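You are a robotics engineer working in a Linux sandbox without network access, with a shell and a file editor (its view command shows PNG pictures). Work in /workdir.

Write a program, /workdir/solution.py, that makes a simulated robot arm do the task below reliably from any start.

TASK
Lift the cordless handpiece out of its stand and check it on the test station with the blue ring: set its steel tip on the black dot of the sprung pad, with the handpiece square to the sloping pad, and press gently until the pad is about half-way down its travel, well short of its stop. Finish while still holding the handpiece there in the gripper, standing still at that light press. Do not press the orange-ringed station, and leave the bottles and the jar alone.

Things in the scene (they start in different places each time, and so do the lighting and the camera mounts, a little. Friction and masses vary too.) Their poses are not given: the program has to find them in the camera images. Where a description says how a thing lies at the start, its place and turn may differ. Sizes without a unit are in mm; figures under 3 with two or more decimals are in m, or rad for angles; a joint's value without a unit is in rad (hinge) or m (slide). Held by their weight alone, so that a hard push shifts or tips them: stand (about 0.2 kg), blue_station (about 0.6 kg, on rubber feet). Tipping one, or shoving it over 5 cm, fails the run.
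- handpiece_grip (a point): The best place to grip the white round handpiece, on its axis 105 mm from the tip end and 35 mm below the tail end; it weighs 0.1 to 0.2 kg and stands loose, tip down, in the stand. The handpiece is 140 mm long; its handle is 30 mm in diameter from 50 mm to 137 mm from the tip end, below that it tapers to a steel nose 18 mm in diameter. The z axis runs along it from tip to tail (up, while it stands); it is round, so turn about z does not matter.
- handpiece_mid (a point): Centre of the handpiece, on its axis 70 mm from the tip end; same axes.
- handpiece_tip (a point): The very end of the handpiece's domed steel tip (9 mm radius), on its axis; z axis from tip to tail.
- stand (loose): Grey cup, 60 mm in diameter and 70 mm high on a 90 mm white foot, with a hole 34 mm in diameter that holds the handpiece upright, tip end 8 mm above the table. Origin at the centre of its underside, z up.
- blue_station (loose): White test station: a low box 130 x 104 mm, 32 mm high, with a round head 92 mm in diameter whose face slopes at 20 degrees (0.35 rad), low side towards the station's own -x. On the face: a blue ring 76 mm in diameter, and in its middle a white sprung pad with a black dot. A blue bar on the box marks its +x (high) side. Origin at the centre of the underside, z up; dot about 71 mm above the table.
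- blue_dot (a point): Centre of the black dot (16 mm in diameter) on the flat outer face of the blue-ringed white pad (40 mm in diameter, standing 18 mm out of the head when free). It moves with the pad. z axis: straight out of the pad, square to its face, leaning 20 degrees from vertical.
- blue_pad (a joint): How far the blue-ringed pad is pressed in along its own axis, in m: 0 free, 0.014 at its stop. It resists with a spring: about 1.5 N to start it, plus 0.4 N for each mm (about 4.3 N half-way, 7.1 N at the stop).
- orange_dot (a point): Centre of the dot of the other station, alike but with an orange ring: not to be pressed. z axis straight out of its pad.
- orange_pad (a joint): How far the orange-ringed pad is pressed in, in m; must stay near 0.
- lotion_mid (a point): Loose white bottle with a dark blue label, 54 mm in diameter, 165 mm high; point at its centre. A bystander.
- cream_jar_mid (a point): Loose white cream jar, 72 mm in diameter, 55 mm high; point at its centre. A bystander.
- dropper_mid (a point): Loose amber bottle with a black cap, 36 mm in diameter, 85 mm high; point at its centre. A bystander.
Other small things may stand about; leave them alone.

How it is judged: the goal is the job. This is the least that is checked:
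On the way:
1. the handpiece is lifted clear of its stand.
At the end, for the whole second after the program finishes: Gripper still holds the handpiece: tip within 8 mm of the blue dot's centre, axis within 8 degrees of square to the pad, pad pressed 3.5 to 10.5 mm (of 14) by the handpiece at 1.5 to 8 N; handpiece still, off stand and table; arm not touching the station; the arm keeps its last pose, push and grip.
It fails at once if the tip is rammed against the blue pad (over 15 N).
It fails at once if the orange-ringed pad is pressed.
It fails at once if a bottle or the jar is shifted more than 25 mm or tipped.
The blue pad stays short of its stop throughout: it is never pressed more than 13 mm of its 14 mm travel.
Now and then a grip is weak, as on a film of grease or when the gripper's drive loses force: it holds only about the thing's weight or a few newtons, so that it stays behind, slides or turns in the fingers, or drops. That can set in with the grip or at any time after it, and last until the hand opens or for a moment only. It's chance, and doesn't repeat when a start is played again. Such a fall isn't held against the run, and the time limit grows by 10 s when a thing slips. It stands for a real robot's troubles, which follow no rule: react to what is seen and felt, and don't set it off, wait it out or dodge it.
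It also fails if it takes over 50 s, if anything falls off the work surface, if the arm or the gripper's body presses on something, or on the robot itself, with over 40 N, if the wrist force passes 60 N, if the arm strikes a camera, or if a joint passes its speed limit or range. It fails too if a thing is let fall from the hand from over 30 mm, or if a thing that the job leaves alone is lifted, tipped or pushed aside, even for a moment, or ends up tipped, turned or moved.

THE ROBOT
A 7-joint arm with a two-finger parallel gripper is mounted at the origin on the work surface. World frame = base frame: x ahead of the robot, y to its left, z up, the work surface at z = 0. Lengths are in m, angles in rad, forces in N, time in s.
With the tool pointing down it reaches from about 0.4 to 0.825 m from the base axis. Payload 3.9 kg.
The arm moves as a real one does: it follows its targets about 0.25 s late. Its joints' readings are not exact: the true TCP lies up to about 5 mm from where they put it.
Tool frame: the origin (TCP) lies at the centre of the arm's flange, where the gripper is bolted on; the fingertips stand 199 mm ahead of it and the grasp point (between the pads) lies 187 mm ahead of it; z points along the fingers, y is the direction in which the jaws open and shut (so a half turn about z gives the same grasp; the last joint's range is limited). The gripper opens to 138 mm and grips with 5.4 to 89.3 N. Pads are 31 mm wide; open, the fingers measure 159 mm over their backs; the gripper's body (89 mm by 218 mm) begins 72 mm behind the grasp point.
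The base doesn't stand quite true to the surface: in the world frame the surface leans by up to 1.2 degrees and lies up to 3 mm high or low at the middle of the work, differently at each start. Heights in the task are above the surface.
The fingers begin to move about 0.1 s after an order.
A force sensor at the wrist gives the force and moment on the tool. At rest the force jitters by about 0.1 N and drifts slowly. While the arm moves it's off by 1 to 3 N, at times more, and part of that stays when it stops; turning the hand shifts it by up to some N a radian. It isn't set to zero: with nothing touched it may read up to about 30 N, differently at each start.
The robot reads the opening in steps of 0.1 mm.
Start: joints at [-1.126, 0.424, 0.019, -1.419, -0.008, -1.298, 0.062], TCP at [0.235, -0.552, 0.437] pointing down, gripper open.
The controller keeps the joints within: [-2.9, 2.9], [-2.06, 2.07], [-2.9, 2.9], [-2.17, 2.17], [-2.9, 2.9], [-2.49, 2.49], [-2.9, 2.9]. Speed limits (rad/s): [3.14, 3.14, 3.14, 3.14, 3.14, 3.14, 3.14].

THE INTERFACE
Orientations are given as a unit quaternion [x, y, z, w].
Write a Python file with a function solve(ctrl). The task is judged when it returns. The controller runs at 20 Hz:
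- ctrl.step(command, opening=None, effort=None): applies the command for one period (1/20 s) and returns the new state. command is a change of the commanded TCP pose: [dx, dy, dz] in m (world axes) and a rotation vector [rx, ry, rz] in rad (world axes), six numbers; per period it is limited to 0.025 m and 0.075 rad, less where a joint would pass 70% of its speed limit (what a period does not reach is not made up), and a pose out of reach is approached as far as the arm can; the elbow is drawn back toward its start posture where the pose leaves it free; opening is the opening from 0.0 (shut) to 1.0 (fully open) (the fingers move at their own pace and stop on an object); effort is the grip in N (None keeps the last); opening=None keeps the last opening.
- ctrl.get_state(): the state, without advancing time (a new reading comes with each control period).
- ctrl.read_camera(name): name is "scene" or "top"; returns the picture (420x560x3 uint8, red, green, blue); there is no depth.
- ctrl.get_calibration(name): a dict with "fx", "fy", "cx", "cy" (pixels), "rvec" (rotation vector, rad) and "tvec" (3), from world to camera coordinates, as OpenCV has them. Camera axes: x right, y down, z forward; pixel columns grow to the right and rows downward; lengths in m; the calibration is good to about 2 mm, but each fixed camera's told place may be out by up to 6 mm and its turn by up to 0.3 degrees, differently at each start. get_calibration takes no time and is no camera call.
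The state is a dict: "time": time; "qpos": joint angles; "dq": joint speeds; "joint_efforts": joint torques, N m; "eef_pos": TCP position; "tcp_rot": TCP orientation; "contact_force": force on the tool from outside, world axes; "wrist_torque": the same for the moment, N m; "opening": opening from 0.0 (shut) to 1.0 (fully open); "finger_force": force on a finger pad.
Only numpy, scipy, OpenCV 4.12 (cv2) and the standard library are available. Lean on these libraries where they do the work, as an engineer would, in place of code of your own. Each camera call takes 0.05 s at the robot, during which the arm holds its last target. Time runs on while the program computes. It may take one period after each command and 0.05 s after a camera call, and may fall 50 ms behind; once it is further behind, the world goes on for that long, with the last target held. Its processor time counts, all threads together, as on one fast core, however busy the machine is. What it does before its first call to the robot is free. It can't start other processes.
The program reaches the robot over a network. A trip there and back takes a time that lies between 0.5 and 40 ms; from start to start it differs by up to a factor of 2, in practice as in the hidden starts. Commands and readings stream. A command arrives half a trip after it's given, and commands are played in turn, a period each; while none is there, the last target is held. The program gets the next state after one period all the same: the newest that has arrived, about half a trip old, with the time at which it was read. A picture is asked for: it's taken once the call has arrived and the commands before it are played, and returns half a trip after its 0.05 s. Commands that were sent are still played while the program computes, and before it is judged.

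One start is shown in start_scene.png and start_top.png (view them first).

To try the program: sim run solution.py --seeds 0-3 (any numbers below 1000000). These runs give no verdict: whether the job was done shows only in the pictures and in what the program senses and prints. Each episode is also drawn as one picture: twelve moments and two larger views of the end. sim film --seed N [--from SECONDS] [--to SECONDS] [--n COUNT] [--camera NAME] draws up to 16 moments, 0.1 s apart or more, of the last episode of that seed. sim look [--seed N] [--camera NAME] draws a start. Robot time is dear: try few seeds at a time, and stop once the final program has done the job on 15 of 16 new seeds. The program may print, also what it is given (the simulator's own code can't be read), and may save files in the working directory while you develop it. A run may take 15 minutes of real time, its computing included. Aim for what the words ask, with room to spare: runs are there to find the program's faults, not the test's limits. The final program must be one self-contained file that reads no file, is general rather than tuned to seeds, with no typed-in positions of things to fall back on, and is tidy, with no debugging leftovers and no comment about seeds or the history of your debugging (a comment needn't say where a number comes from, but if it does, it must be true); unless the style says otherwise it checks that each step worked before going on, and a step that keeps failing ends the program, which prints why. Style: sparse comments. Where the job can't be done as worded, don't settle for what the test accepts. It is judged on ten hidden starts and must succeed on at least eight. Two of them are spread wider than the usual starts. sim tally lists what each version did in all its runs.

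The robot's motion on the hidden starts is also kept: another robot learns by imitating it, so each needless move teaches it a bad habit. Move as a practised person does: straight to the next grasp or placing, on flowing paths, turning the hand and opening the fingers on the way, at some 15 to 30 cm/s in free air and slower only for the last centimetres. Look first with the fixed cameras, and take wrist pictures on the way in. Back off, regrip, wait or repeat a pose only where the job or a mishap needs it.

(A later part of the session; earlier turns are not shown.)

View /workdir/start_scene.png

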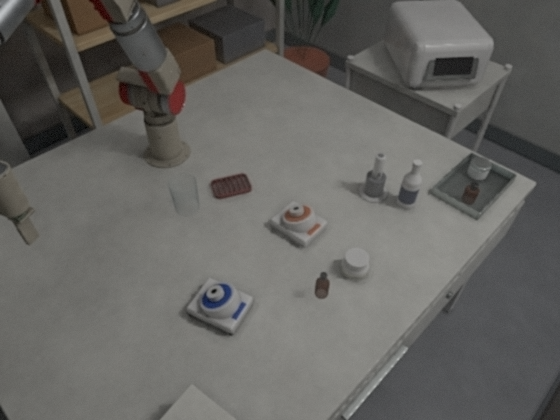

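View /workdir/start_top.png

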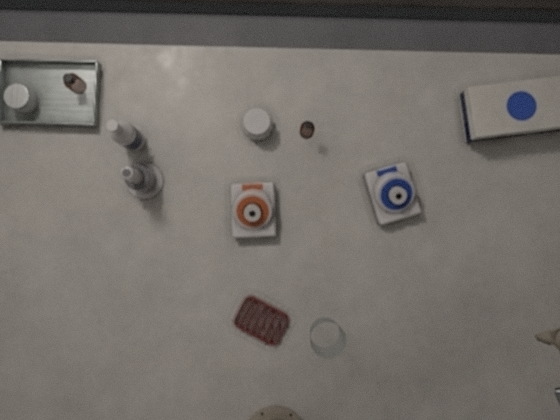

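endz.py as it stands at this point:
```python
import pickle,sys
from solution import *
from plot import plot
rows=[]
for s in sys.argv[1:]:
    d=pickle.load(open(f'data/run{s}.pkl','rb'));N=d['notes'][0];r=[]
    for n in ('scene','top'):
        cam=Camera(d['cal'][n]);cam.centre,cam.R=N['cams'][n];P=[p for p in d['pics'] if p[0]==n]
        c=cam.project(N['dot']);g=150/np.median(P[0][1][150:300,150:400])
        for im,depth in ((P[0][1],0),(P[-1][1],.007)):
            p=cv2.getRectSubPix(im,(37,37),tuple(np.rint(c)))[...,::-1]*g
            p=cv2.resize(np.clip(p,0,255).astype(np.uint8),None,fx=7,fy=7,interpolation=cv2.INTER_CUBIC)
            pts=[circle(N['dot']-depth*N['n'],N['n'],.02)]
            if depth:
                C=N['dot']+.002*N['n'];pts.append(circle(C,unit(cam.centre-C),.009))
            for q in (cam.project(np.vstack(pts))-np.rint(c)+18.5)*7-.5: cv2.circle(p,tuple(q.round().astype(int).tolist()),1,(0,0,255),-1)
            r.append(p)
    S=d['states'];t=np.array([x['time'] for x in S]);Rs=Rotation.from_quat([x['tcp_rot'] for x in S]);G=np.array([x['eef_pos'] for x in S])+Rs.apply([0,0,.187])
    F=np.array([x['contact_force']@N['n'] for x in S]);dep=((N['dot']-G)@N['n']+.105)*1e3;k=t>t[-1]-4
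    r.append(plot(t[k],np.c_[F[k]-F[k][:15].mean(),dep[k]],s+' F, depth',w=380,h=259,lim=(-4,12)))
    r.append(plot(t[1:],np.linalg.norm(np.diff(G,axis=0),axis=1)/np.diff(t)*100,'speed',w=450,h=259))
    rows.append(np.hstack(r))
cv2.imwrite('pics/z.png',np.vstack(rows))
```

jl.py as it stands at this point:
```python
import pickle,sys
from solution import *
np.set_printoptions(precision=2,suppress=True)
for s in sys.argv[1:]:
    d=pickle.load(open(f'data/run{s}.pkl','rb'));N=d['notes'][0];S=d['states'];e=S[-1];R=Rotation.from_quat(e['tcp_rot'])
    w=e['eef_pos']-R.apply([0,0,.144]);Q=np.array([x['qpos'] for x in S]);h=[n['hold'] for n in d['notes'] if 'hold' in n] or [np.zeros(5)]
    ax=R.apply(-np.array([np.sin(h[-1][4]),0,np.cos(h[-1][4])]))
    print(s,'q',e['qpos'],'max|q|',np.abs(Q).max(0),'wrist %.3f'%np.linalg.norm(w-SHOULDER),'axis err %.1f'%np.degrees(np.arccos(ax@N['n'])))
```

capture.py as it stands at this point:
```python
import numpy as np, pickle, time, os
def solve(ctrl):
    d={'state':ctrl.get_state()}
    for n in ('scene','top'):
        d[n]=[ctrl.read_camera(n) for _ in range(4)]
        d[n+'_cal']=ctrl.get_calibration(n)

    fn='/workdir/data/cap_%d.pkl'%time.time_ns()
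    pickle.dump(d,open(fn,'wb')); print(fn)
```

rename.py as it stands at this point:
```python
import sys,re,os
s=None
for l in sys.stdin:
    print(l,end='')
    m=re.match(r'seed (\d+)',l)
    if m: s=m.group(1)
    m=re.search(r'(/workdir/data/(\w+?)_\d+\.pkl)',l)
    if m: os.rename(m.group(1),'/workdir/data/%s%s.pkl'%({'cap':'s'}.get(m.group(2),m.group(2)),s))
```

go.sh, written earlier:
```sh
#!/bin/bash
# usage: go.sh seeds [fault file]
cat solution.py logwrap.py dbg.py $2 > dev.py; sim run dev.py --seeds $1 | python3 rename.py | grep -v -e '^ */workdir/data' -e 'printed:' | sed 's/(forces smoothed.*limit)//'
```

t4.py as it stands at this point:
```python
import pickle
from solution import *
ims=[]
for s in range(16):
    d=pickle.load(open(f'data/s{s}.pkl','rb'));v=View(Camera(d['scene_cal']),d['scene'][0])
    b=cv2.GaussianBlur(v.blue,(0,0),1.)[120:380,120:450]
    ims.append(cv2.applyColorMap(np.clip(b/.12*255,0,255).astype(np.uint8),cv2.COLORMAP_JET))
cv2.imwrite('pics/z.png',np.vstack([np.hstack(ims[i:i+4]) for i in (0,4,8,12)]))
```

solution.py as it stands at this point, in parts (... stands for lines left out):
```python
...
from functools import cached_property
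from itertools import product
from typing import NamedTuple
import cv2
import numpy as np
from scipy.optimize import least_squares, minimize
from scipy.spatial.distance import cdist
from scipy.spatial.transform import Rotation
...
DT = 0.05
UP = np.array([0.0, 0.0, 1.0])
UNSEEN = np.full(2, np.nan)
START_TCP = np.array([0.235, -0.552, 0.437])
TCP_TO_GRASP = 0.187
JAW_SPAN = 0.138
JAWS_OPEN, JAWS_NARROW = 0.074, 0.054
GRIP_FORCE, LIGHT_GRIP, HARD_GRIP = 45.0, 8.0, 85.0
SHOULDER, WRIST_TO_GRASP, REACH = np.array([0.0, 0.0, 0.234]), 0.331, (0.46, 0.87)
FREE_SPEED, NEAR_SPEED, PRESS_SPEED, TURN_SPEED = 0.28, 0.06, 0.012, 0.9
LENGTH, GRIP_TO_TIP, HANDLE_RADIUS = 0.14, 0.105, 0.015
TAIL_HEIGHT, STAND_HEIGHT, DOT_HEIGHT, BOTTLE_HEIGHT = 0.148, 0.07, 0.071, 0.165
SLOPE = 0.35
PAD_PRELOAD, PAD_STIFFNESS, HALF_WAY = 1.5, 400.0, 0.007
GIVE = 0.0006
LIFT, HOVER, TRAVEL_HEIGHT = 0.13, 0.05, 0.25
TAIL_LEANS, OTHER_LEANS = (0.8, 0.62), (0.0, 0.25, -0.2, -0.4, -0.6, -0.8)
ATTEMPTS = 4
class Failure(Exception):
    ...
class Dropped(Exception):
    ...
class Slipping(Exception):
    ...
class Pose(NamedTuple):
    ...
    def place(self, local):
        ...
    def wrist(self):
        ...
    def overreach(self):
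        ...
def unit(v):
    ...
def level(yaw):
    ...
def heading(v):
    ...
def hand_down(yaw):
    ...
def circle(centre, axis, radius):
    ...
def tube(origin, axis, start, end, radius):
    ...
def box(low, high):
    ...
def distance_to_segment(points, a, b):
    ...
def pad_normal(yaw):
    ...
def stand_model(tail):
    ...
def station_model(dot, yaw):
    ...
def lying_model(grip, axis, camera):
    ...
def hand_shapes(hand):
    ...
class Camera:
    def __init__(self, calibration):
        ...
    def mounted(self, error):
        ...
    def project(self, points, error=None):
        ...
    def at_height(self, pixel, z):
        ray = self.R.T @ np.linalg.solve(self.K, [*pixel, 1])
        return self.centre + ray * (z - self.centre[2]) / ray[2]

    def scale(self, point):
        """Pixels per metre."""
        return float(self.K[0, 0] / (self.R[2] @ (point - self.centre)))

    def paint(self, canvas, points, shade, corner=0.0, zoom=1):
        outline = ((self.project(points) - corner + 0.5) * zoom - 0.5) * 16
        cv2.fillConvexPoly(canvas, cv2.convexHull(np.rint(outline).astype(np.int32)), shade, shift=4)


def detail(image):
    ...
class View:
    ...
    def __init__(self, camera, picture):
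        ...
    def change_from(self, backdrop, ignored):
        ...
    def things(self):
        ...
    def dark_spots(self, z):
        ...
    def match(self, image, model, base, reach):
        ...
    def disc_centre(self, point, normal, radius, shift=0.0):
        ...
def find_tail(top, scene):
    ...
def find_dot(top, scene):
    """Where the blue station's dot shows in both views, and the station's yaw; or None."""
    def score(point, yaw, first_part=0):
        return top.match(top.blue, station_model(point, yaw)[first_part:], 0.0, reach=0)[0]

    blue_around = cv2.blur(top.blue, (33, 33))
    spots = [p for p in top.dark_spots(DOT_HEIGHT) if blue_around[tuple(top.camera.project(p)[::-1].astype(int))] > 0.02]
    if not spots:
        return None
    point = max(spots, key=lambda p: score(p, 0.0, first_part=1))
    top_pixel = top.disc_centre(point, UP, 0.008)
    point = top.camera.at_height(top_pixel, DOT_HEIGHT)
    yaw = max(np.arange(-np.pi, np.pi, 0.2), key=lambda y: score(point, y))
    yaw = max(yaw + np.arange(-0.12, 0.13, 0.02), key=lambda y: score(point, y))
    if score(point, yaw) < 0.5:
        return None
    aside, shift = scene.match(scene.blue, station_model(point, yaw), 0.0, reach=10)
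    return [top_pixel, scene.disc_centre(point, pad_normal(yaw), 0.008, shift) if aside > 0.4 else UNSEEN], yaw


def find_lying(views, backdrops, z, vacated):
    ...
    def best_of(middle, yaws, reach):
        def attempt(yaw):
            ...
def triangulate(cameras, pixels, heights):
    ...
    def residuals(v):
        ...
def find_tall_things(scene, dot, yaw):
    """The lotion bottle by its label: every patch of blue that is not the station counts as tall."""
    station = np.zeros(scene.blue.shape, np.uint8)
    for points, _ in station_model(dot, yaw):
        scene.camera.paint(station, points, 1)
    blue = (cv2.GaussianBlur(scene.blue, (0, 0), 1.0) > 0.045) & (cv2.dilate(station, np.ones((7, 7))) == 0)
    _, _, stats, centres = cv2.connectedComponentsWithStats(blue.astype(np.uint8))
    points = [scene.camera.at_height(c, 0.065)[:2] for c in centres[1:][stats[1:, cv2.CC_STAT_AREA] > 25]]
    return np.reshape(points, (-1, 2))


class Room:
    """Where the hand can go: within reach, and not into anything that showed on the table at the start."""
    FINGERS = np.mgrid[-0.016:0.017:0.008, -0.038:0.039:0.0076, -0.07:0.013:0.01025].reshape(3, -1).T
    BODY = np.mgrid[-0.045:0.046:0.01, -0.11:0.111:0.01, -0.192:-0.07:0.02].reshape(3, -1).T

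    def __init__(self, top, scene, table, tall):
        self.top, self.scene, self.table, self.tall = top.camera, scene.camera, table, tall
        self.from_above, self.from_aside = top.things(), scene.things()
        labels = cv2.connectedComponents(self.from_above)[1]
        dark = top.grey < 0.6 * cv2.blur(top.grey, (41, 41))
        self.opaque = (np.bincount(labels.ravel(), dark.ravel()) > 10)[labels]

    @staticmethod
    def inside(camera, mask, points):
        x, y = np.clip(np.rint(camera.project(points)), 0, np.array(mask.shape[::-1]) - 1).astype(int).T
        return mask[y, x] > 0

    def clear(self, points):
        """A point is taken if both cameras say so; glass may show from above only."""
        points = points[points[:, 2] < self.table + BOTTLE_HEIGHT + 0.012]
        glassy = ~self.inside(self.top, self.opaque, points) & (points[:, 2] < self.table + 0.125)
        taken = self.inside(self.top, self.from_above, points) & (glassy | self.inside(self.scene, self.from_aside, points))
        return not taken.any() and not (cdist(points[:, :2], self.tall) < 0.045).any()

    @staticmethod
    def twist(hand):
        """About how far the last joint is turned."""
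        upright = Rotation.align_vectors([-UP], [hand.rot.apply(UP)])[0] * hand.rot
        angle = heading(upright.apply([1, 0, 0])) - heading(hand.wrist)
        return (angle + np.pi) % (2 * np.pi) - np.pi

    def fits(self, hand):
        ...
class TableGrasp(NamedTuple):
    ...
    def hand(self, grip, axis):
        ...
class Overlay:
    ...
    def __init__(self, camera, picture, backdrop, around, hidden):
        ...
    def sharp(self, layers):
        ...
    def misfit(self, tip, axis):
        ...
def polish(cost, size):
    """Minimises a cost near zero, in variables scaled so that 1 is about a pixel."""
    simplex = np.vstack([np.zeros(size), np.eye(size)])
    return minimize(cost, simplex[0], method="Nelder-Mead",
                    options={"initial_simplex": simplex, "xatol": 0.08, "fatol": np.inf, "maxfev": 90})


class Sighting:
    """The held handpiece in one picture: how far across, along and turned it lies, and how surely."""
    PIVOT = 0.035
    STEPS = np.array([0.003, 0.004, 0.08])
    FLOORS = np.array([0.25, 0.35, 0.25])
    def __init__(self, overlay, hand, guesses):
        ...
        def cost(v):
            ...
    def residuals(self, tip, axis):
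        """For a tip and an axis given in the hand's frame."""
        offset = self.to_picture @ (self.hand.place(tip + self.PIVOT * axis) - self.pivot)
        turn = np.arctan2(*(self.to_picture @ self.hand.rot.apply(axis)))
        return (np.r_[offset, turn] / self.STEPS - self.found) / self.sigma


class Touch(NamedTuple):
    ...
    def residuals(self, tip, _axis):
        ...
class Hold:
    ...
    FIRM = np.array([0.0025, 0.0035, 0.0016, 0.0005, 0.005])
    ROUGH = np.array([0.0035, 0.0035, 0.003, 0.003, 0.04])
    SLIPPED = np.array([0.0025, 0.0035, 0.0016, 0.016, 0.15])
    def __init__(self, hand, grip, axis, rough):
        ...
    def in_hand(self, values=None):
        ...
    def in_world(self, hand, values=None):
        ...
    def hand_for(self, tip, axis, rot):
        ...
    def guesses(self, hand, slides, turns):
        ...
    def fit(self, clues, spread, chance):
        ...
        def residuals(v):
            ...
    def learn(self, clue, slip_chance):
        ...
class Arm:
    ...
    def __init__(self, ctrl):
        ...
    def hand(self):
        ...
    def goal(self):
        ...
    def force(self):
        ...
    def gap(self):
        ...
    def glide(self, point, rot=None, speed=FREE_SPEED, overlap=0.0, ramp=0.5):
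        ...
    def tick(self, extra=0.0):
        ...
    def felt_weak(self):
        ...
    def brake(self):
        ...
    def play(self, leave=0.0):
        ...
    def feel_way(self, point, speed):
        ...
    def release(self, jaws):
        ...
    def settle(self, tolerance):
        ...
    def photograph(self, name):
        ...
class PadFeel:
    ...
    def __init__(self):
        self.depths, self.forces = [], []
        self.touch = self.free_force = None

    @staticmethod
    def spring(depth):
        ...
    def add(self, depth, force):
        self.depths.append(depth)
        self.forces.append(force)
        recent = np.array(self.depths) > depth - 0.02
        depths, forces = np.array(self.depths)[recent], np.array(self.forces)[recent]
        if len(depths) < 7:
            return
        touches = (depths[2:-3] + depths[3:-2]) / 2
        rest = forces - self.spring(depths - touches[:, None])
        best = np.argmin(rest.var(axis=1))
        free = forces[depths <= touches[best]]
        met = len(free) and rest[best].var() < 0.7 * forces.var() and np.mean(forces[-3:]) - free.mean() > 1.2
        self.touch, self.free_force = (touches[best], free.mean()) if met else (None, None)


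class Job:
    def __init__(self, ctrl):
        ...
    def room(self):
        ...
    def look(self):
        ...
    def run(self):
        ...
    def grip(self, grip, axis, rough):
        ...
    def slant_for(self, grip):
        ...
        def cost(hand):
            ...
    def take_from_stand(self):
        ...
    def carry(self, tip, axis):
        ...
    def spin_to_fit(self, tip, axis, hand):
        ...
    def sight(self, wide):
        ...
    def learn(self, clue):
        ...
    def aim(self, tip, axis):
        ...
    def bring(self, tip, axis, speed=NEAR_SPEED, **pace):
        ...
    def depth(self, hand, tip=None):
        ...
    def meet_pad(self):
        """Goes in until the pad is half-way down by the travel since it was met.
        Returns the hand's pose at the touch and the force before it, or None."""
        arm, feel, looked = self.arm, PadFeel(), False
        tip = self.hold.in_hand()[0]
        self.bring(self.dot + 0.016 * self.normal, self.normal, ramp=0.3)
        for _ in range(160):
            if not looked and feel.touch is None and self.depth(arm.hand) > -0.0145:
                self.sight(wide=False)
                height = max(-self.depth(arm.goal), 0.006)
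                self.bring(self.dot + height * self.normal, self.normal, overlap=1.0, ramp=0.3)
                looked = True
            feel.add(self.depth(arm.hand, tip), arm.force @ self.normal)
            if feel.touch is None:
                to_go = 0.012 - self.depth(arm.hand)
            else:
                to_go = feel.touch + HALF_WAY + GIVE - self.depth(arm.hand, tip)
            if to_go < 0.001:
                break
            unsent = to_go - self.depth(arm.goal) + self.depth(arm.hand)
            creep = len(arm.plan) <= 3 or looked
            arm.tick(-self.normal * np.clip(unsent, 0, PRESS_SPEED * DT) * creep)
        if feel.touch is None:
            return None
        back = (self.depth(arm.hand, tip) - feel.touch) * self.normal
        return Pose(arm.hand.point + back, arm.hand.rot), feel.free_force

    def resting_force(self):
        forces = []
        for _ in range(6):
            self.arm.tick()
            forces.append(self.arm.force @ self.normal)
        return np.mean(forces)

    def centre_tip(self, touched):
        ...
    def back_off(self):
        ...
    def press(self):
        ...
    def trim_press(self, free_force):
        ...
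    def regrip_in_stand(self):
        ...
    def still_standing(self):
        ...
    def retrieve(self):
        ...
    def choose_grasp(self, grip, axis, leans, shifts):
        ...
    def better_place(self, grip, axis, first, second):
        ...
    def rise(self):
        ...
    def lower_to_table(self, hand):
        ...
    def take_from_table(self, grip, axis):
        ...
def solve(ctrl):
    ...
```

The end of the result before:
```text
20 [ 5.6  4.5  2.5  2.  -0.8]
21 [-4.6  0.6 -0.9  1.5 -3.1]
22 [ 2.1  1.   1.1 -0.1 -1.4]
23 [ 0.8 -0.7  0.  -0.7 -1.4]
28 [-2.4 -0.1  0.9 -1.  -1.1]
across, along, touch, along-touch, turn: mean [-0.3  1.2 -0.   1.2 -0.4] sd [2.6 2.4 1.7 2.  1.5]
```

```bash
cd /workdir; python3 - <<'E'
s=open('solution.py').read()
def rep(a,b,n=1):
    global s
    assert s.count(a)>=1,a
    s=s.replace(a,b,n)
rep('''        self.forces.append(force)
        recent = np.array(self.depths) > depth - 0.02
''','''        self.forces.append(force)

    def judge(self):
        recent = np.array(self.depths) > self.depths[-1] - 0.02
''')
rep('''arm.force @ self.normal)
            if feel.touch is None:''','''arm.force @ self.normal)
            creeping = looked or self.depth(arm.hand) > -0.0185
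            if creeping:
                feel.judge()
            if feel.touch is None:''')
rep('''            creep = len(arm.plan) <= 3 or looked
            arm.tick(-self.normal * np.clip(unsent, 0, PRESS_SPEED * DT) * creep)''','''            pace = PRESS_SPEED if creeping or len(arm.plan) <= 3 else 0.0
            arm.tick(-self.normal * np.clip(unsent, 0, pace * DT))''')
rep('''    PIVOT = 0.035
''','''    PIVOT = 0.035
    SHORTFALL = 0.001  # pictures put the tip about this far short of where it is felt
''')
rep('self.hand.place(tip + self.PIVOT * axis)','self.hand.place(tip + (self.PIVOT + self.SHORTFALL) * axis)')
open('solution.py','w').write(s)
E
cat > f5.py <<'E'

# dev only: the first press feels as if it had stalled
_r0=Job.resting_force
def _rf(self):
    f=_r0(self); self.calls=getattr(self,'calls',0)+1
    if self.calls==1: self.f1=f-1.5
    return self.f1 if self.calls<=2 else f
Job.resting_force=_rf
E
./go.sh 24-26 f3.py; ./go.sh 29-30 f5.py; python3 endz.py 24 25 26 29 30; python3 jl.py 24 25 26
```

View /workdir/pics/z.png

```text
seed 24: ran (14.81 s, 0.31 s of it while the program computed)
  peaks : {'wrist_N': 4.09, 'joint_speed': 0.36}
    tail [557.9 141.2 147.7] dot [477.8  37.6  69.9] yaw -23
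       slant 6
       slide,turn 20.0 6
       t 6.1 grip gap 29.3 ff 44.8
       sighting misfit 0.23 sigma*10 [3.3 4.4 3.6]    hold [ 1.1 -2.   0.1 14.3 12. ] 1 True
       sighting misfit 0.21 sigma*10 [3.3 4.4 3.6]    hold [ 1.3 -2.3  0.  14.8 11.8] 2 True
       sighting misfit 0.28 sigma*10 [3.5 4.6 3.8]    hold [ 1.3 -2.3  0.  14.8 11.8] 3 True
       t 12.0 touch -1.2    hold [ 0.6 -3.3  0.1 15.8 11.5] 4 True
    Holding the pad down with 3.9 N
    end time 12.31
seed 25: ran (13.58 s, 0.28 s of it while the program computed)
  peaks : {'wrist_N': 3.47, 'joint_speed': 0.15}
    tail [ 366.5 -333.   148.9] dot [413.2 -96.4  70. ] yaw 17
       slant 14
       slide,turn 12.0 -13
       t 4.6 grip gap 29.2 ff 44.9
       sighting misfit 0.44 sigma*10 [4.2 5.2 4.8]    hold [-0.2  2.   0.1 11.9  3.2] 1 True
       sighting misfit 0.38 sigma*10 [3.9 4.8 4.5]    hold [0.2 2.8 0.1 9.9 3.3] 2 True
       sighting misfit 0.27 sigma*10 [3.5 4.3 4. ]    hold [ 0.4  2.7  0.1 10.3  2.4] 3 True
       t 10.8 touch 0.5    hold [0.6 2.9 0.1 9.9 2.7] 4 True
    Holding the pad down with 4.1 N
    end time 11.07
seed 26: ran (15.4 s, 0.3 s of it while the program computed)
  peaks : {'wrist_N': 3.39, 'joint_speed': 0.26}
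    tail [656.9  57.2 147.1] dot [ 555.9 -240.5   70.7] yaw -20
       slant -0
       slide,turn 0.0 11
       t 6.1 grip gap 29.2 ff 45.0
       sighting misfit 0.29 sigma*10 [3.3 4.5 3.5]    hold [-0.2  0.7  0.  -0.9  8.8] 1 True
       sighting misfit 0.28 sigma*10 [3.3 4.5 3.5]    hold [-0.1  1.1 -0.  -1.  10.2] 2 True
       sighting misfit 0.29 sigma*10 [3.3 4.7 3.5]    hold [-0.3  1.   0.  -1.4 10.4] 3 True
       t 12.6 touch -1.5    hold [-1.2  0.1  0.1 -0.   9.8] 4 True
    Holding the pad down with 4.3 N
    end time 12.89
seed 24 drawn, picture: /workdir/pics/film_53_24.png
seed 25 drawn, picture: /workdir/pics/film_53_25.png
seed 26 drawn, picture: /workdir/pics/film_53_26.png
3 run
seed 29: ran (28.35 s, 0.36 s of it while the program computed)
  peaks : {'wrist_N': 5.26, 'joint_speed': 0.2}
    tail [492.2 332.2 145.3] dot [587.9  62.4  71.5] yaw -9
       slant -0
       t 5.5 grip gap 29.5 ff 44.5
       sighting misfit 0.44 sigma*10 [4.1 6.  4.9]    hold [-0.   2.8 -0.7  0.  -0.1] 1 True
       sighting misfit 0.33 sigma*10 [4.2 5.3 4.5]    hold [ 0.1  2.9 -0.6  0.  -0.1] 2 True
       t 10.8 touch -2.9    hold [-1.3  1.6  1.4  0.2 -0.1] 3 True
    11.8 s: the press stays at 2.5 N
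       sighting misfit 0.17 sigma*10 [3.3 5.  4. ]    hold [ 0.9  1.8 -0.5  0.1 -0. ] 1 True
       feel_way True
       slant -0
       t 20.1 grip gap 29.3 ff 44.7
       sighting misfit 0.55 sigma*10 [5.2 6.8 5.7]    hold [-0.4  2.3  1.3  1.2 -0.4] 1 True
       sighting misfit 0.35 sigma*10 [4.2 5.7 4.2]    hold [-1.   2.5  1.   0.9  0. ] 2 True
       t 25.6 touch -1.3    hold [-1.7  1.7  1.6  1.5 -0.2] 3 True
    Holding the pad down with 3.8 N
    end time 25.85
seed 30: ran (29.63 s, 0.33 s of it while the program computed)
  peaks : {'wrist_N': 4.39, 'joint_speed': 0.27}
    tail [ 458.3 -304.8  149.9] dot [587.  249.2  68.1] yaw -22
       slant -0
       t 3.5 grip gap 29.3 ff 45.0
       sighting misfit 0.36 sigma*10 [3.6 4.8 3.8]    hold [1.6 1.3 0.7 0.1 0.1] 1 True
       sighting misfit 0.39 sigma*10 [3.8 4.9 4.1]    hold [2.  1.4 0.9 0.1 0.1] 2 True
       t 9.9 touch -0.9    hold [1.5 0.8 1.5 0.2 0.1] 3 True
    10.9 s: the press stays at 2.9 N
       sighting misfit 0.28 sigma*10 [ 3.3 14.6  3.4]    hold [1.6 1.9 0.1 0.  0.1] 1 True
       feel_way True
       slant -0
       t 20.3 grip gap 29.2 ff 45.0
       sighting misfit 0.35 sigma*10 [3.7 4.7 3.9]    hold [ 1.3  0.5  0.7  1.1 -0.1] 1 True
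       sighting misfit 0.32 sigma*10 [3.6 4.6 3.8]    hold [ 1.3  0.5  0.8  1.3 -0.5] 2 True
       t 26.9 touch 0.4    hold [ 1.6  0.9  0.7  1.1 -0.4] 3 True
    Holding the pad down with 4.4 N
    end time 27.15
seed 29 drawn, picture: /workdir/pics/film_55_29.png
seed 30 drawn, picture: /workdir/pics/film_55_30.png
2 run
24 q [ 0.42  0.17 -0.12 -2.02 -0.19 -0.89  0.43] max|q| [1.12 0.57 0.37 2.07 0.27 1.42 0.53] wrist 0.493 axis err 0.4
25 q [ 0.05  0.04 -0.4  -2.17  0.32 -0.72 -0.58] max|q| [1.13 0.47 0.4  2.17 0.32 1.35 0.64] wrist 0.403 axis err 0.3
26 q [-0.25  0.36 -0.08 -1.79 -0.05 -0.82 -0.3 ] max|q| [1.13 0.75 0.33 1.9  0.17 1.56 0.4 ] wrist 0.572 axis err 0.6
```

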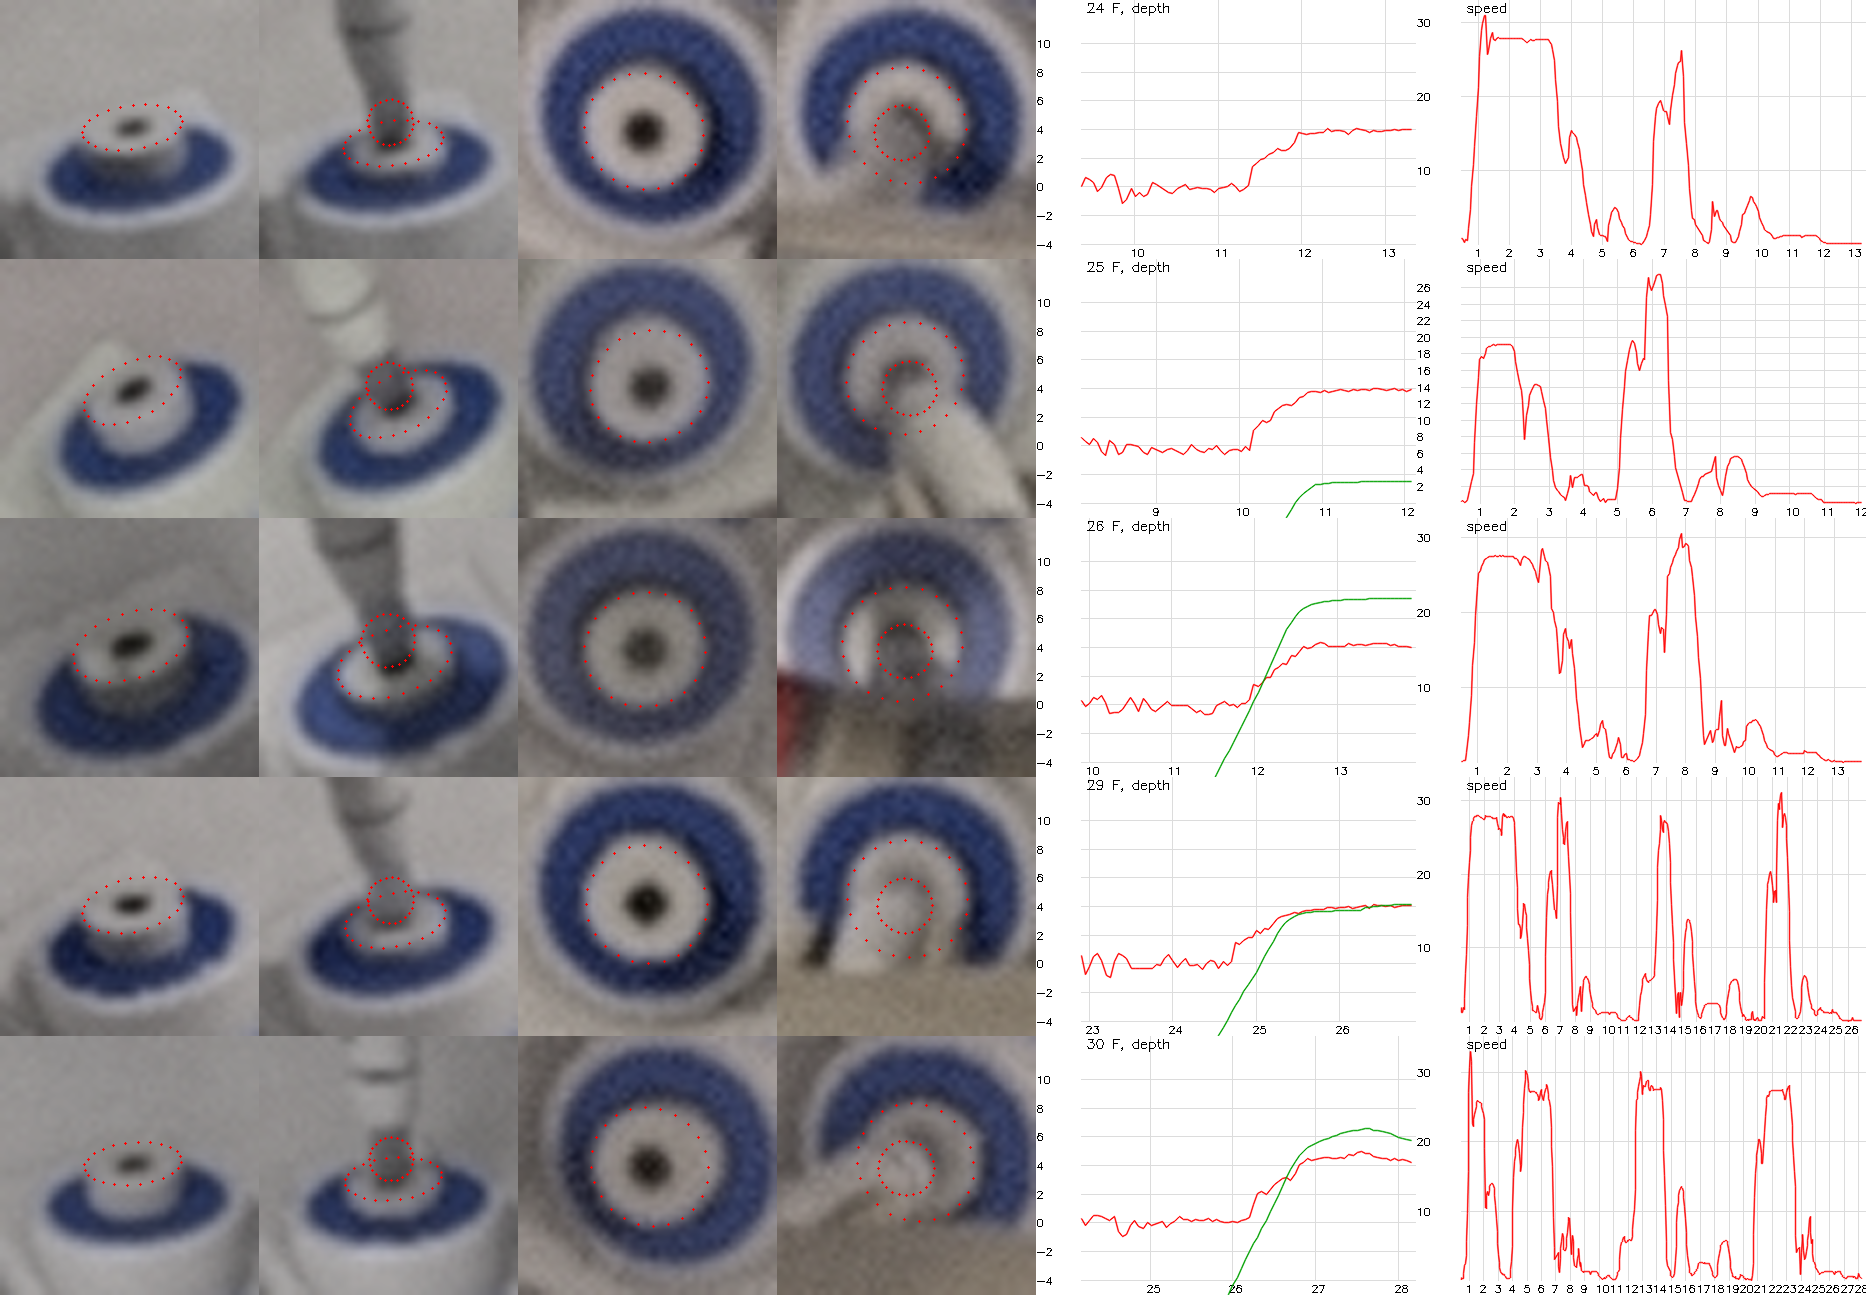

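```bash
cd /workdir; python3 - <<'E'
s=open('solution.py').read()
def rep(a,b,n=1):
    global s
    assert s.count(a)>=1,a
    s=s.replace(a,b,n)
rep('''        forces = []
        for _ in range(6):
            self.arm.tick()
            forces.append(self.arm.force @ self.normal)
        return np.mean(forces)''','''        """A grip that has felt weak is watched for longer, as the press may ebb."""
        forces = []
        for _ in range(18 if self.arm.felt_weak else 6):
            self.arm.tick()
            forces.append(self.arm.force @ self.normal)
        return np.mean(forces[-6:])''')
rep('''    spots = [p for p in top.dark_spots(DOT_HEIGHT) if blue_around[tuple(top.camera.project(p)[::-1].astype(int))] > 0.02]
''','''    spots = [p for p in top.dark_spots(DOT_HEIGHT) if top.camera.sample(blue_around, p) > 0.01]
''')
rep('''    def paint(self''','''    def sample(self, image, points):
        x, y = np.clip(np.rint(self.project(points)), 0, np.array(image.shape[::-1]) - 1).astype(int).T
        return image[y, x]

    def paint(self''')
a=s.index('    @staticmethod\n    def inside');b=s.index('    def clear(self');s=s[:a]+s[b:]
rep('''        glassy = ~self.inside(self.top, self.opaque, points) & (points[:, 2] < self.table + 0.125)
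        taken = self.inside(self.top, self.from_above, points) & (glassy | self.inside(self.scene, self.from_aside, points))
''','''        glassy = ~self.top.sample(self.opaque, points) & (points[:, 2] < self.table + 0.125)
        taken = self.top.sample(self.from_above, points) & (glassy | self.scene.sample(self.from_aside, points))
''')
rep('''    return [top_pixel, scene.disc_centre(point, pad_normal(yaw), 0.008, shift) if aside > 0.4 else UNSEEN], yaw''','''    scene_pixel = scene.camera.project(point) + shift if aside > 0.4 else UNSEEN
    if aside > 0.4 and unit(scene.camera.centre - point) @ pad_normal(yaw) > 0.25:
        scene_pixel = scene.disc_centre(point, pad_normal(yaw), 0.008, shift)
    return [top_pixel, scene_pixel], yaw''')
open('solution.py','w').write(s)
E
sed -i 's/range(4)\]/range(2)]/' capture.py; sim run capture.py --seeds 100-147 | python3 rename.py | grep -c ran
cat > t11.py <<'E'
exec(open('t3.py').read().split('for f in')[0])
import solution as So
tiles=[]
for s in range(100,148):
    d=pickle.load(open(f'data/s{s}.pkl','rb'))
    try: j=Job(Fake(d))
    except Failure as e: print(s,'FAIL',e);continue
    top,sc=j.backdrops;yaw=heading(-j.normal)
    sco=[v.match(v.grey,stand_model(j.tail),1.,1)[0] for v in (top,sc)]+[v.match(v.blue,station_model(j.dot,yaw),0.,1)[0] for v in (top,sc)]
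    g=j.tail-.035*UP;rot=j.slant_for(g);h=Hold(Pose(g,rot),g,UP,False);e=h.hand_for(j.dot,j.normal,rot)
    dist=distance_to_segment(j.tall,j.tail[:2],j.dot[:2]).min()
    print(s,j.tail,j.dot,'yaw %4.0f'%np.degrees(yaw),np.round(sco,2),'slant %2.0f'%np.degrees(np.arcsin(-rot.apply(UP)[0])),'reach %.2f %.2f'%(np.linalg.norm(Pose(g,rot).wrist),np.linalg.norm(e.wrist)),'tall %.3f'%dist)
    r=[]
    for v in (top,sc):
        for P in (j.tail,j.dot):
            c=v.camera.project(P);p=cv2.resize(np.clip(cv2.getRectSubPix(v.picture,(25,25),tuple(c))[...,::-1]*1.5,0,255).astype(np.uint8),None,fx=4,fy=4,interpolation=cv2.INTER_CUBIC);p[49:51,49:51]=(0,0,255);r.append(p)
    tiles.append(np.hstack(r))
tiles+=[tiles[0]*0]*(-len(tiles)%4)
cv2.imwrite('pics/z.png',np.vstack([np.hstack(tiles[i:i+4]) for i in range(0,len(tiles),4)]))
E
export OMP_NUM_THREADS=1 OPENBLAS_NUM_THREADS=1; python3 t11.py
```

View /workdir/pics/z.png

```text
48
100 [ 0.44  -0.163  0.151] [0.677 0.181 0.07 ] yaw   23 [0.72 0.61 0.85 0.85] slant -0 reach 0.51 0.60 tall 0.195
101 [ 0.578 -0.229  0.149] [0.55  0.003 0.07 ] yaw   -8 [0.7  0.69 0.89 0.86] slant -0 reach 0.66 0.47 tall 0.018
102 [ 0.451 -0.052  0.149] [ 0.631 -0.314  0.071] yaw    4 [0.81 0.75 0.85 0.89] slant -0 reach 0.50 0.63 tall 0.332
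103 [ 0.491 -0.313  0.145] [0.449 0.285 0.071] yaw    9 [0.67 0.66 0.75 0.82] slant -0 reach 0.62 0.47 tall 0.177
104 [0.561 0.241 0.148] [ 0.448 -0.308  0.069] yaw   -5 [0.73 0.75 0.89 0.88] slant -0 reach 0.65 0.49 tall 0.177
105 [0.552 0.019 0.149] [0.555 0.175 0.072] yaw    1 [0.72 0.61 0.89 0.89] slant -0 reach 0.59 0.51 tall 0.247
106 [ 0.599 -0.16   0.146] [0.677 0.136 0.073] yaw  -17 [0.74 0.6  0.9  0.83] slant -0 reach 0.65 0.62 tall 0.239
107 [ 0.518 -0.086  0.148] [ 0.616 -0.     0.071] yaw   27 [0.77 0.68 0.87 0.84] slant -0 reach 0.57 0.55 tall 0.325
108 [ 0.453 -0.25   0.148] [ 0.594 -0.064  0.072] yaw   22 [0.65 0.69 0.89 0.87] slant -0 reach 0.56 0.53 tall 0.021
109 [ 0.534 -0.289  0.153] [0.479 0.127 0.069] yaw   -1 [0.73 0.67 0.9  0.87] slant  6 reach 0.67 0.46 tall 0.270
110 [ 0.435 -0.243  0.145] [0.623 0.327 0.071] yaw   10 [0.64 0.71 0.89 0.88] slant -0 reach 0.54 0.61 tall 0.169
111 [ 0.421 -0.33   0.151] [0.384 0.21  0.07 ] yaw   26 [0.7  0.69 0.89 0.84] slant 20 reach 0.66 0.47 tall 0.298
112 [0.384 0.313 0.144] [ 0.551 -0.233  0.073] yaw  -14 [0.69 0.71 0.85 0.86] slant -0 reach 0.54 0.52 tall 0.253
113 [0.644 0.145 0.151] [ 0.491 -0.276  0.07 ] yaw  -18 [0.73 0.63 0.86 0.84] slant -0 reach 0.69 0.48 tall 0.152
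114 [0.424 0.074 0.149] [0.436 0.232 0.072] yaw   -0 [0.82 0.61 0.89 0.85] slant  6 reach 0.51 0.47 tall 0.285
115 [0.446 0.02  0.146] [ 0.539 -0.249  0.07 ] yaw   -5 [0.86 0.75 0.9  0.9 ] slant -0 reach 0.49 0.52 tall 0.374
116 [ 0.605 -0.161  0.147] [0.559 0.011 0.071] yaw    2 [0.7  0.56 0.87 0.83] slant -0 reach 0.66 0.48 tall 0.331
117 [0.522 0.261 0.15 ] [0.601 0.035 0.07 ] yaw   -7 [0.63 0.82 0.88 0.91] slant -0 reach 0.62 0.52 tall 0.153
118 [0.662 0.237 0.15 ] [0.456 0.031 0.069] yaw   25 [0.72 0.43 0.9  0.85] slant 11 reach 0.79 0.47 tall 0.116
119 [0.653 0.08  0.148] [0.602 0.262 0.071] yaw  -28 [0.75 0.65 0.91 0.84] slant -0 reach 0.69 0.63 tall 0.099
120 [0.49  0.163 0.146] [ 0.484 -0.061  0.072] yaw   -8 [0.67 0.75 0.9  0.88] slant  9 reach 0.60 0.47 tall 0.209
121 [0.613 0.133 0.148] [ 0.49  -0.039  0.071] yaw   -7 [0.71 0.73 0.84 0.87] slant  9 reach 0.71 0.47 tall 0.195
122 [ 0.547 -0.235  0.148] [0.589 0.173 0.07 ] yaw  -25 [0.74 0.73 0.87 0.86] slant -0 reach 0.63 0.57 tall 0.160
123 [0.608 0.143 0.149] [ 0.574 -0.025  0.071] yaw  -13 [0.66 0.71 0.9  0.9 ] slant -0 reach 0.66 0.49 tall 0.187
124 [0.647 0.141 0.148] [0.452 0.167 0.073] yaw    4 [0.63 0.6  0.89 0.86] slant  9 reach 0.74 0.46 tall 0.186
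125 [0.55  0.011 0.148] [0.518 0.319 0.07 ] yaw   22 [0.75 0.67 0.89 0.86] slant -0 reach 0.59 0.52 tall 0.159
126 [0.59  0.324 0.146] [ 0.475 -0.22   0.075] yaw   25 [0.66 0.72 0.87 0.88] slant -0 reach 0.70 0.51 tall 0.117
127 [ 0.575 -0.312  0.148] [0.398 0.287 0.072] yaw   18 [0.69 0.71 0.84 0.89] slant  9 reach 0.73 0.47 tall 0.235
128 [ 0.63  -0.299  0.148] [0.576 0.128 0.071] yaw   19 [0.76 0.76 0.86 0.87] slant -0 reach 0.73 0.51 tall 0.228
129 [0.646 0.095 0.148] [0.563 0.231 0.071] yaw   -7 [0.73 0.62 0.88 0.87] slant -0 reach 0.69 0.54 tall 0.151
130 [0.512 0.238 0.15 ] [ 0.559 -0.253  0.071] yaw    1 [0.65 0.7  0.88 0.87] slant -0 reach 0.60 0.54 tall 0.193
131 [ 0.43  -0.103  0.148] [0.571 0.197 0.071] yaw    4 [0.77 0.64 0.86 0.86] slant -0 reach 0.49 0.52 tall 0.167
132 [ 0.57  -0.255  0.15 ] [0.528 0.191 0.071] yaw   24 [0.76 0.71 0.87 0.86] slant -0 reach 0.66 0.48 tall 0.017
133 [ 0.587 -0.041  0.148] [0.648 0.171 0.071] yaw   22 [0.73 0.72 0.85 0.85] slant -0 reach 0.62 0.58 tall 0.120
134 [0.655 0.141 0.147] [0.468 0.079 0.072] yaw    9 [0.71 0.72 0.92 0.89] slant  6 reach 0.73 0.44 tall 0.027
135 [ 0.51  -0.119  0.148] [ 0.621 -0.324  0.073] yaw   -0 [0.69 0.71 0.9  0.87] slant -0 reach 0.56 0.62 tall 0.509
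136 [0.541 0.022 0.148] [0.414 0.142 0.07 ] yaw  -16 [0.8  0.46 0.85 0.71] slant 11 reach 0.64 0.46 tall 0.277
137 [0.454 0.086 0.147] [ 0.365 -0.274  0.071] yaw   -9 [0.82 0.73 0.87 0.88] slant 14 reach 0.58 0.47 tall 0.314
138 [ 0.406 -0.273  0.15 ] [0.537 0.078 0.07 ] yaw  -20 [0.69 0.72 0.85 0.86] slant -0 reach 0.53 0.48 tall 0.287
139 [0.621 0.11  0.149] [ 0.499 -0.082  0.072] yaw  -15 [0.68 0.71 0.87 0.89] slant  6 reach 0.70 0.47 tall 0.265
140 [0.593 0.263 0.146] [ 0.388 -0.209  0.072] yaw  -16 [0.72 0.6  0.87 0.88] slant  6 reach 0.71 0.41 tall 0.076
141 [ 0.608 -0.082  0.147] [0.58  0.137 0.072] yaw  -12 [0.68 0.66 0.9  0.79] slant -0 reach 0.65 0.53 tall 0.246
142 [0.392 0.314 0.15 ] [ 0.397 -0.156  0.069] yaw  -13 [0.68 0.68 0.85 0.87] slant 20 reach 0.63 0.47 tall 0.285
143 [ 0.635 -0.034  0.148] [ 0.602 -0.261  0.069] yaw  -22 [0.73 0.61 0.84 0.89] slant -0 reach 0.67 0.56 tall 0.241
144 [ 0.519 -0.126  0.148] [ 0.486 -0.355  0.07 ] yaw   19 [0.74 0.82 0.85 0.84] slant -0 reach 0.57 0.59 tall 0.503
145 [0.66  0.122 0.147] [0.483 0.105 0.07 ] yaw   16 [0.7  0.57 0.87 0.82] slant  9 reach 0.75 0.47 tall 0.238
146 [ 0.522 -0.088  0.147] [ 0.44  -0.287  0.072] yaw   13 [0.73 0.69 0.84 0.87] slant -0 reach 0.57 0.50 tall 0.454
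147 [0.671 0.18  0.148] [ 0.63  -0.267  0.071] yaw   11 [0.73 0.78 0.9  0.9 ] slant -0 reach 0.73 0.62 tall 0.159
```

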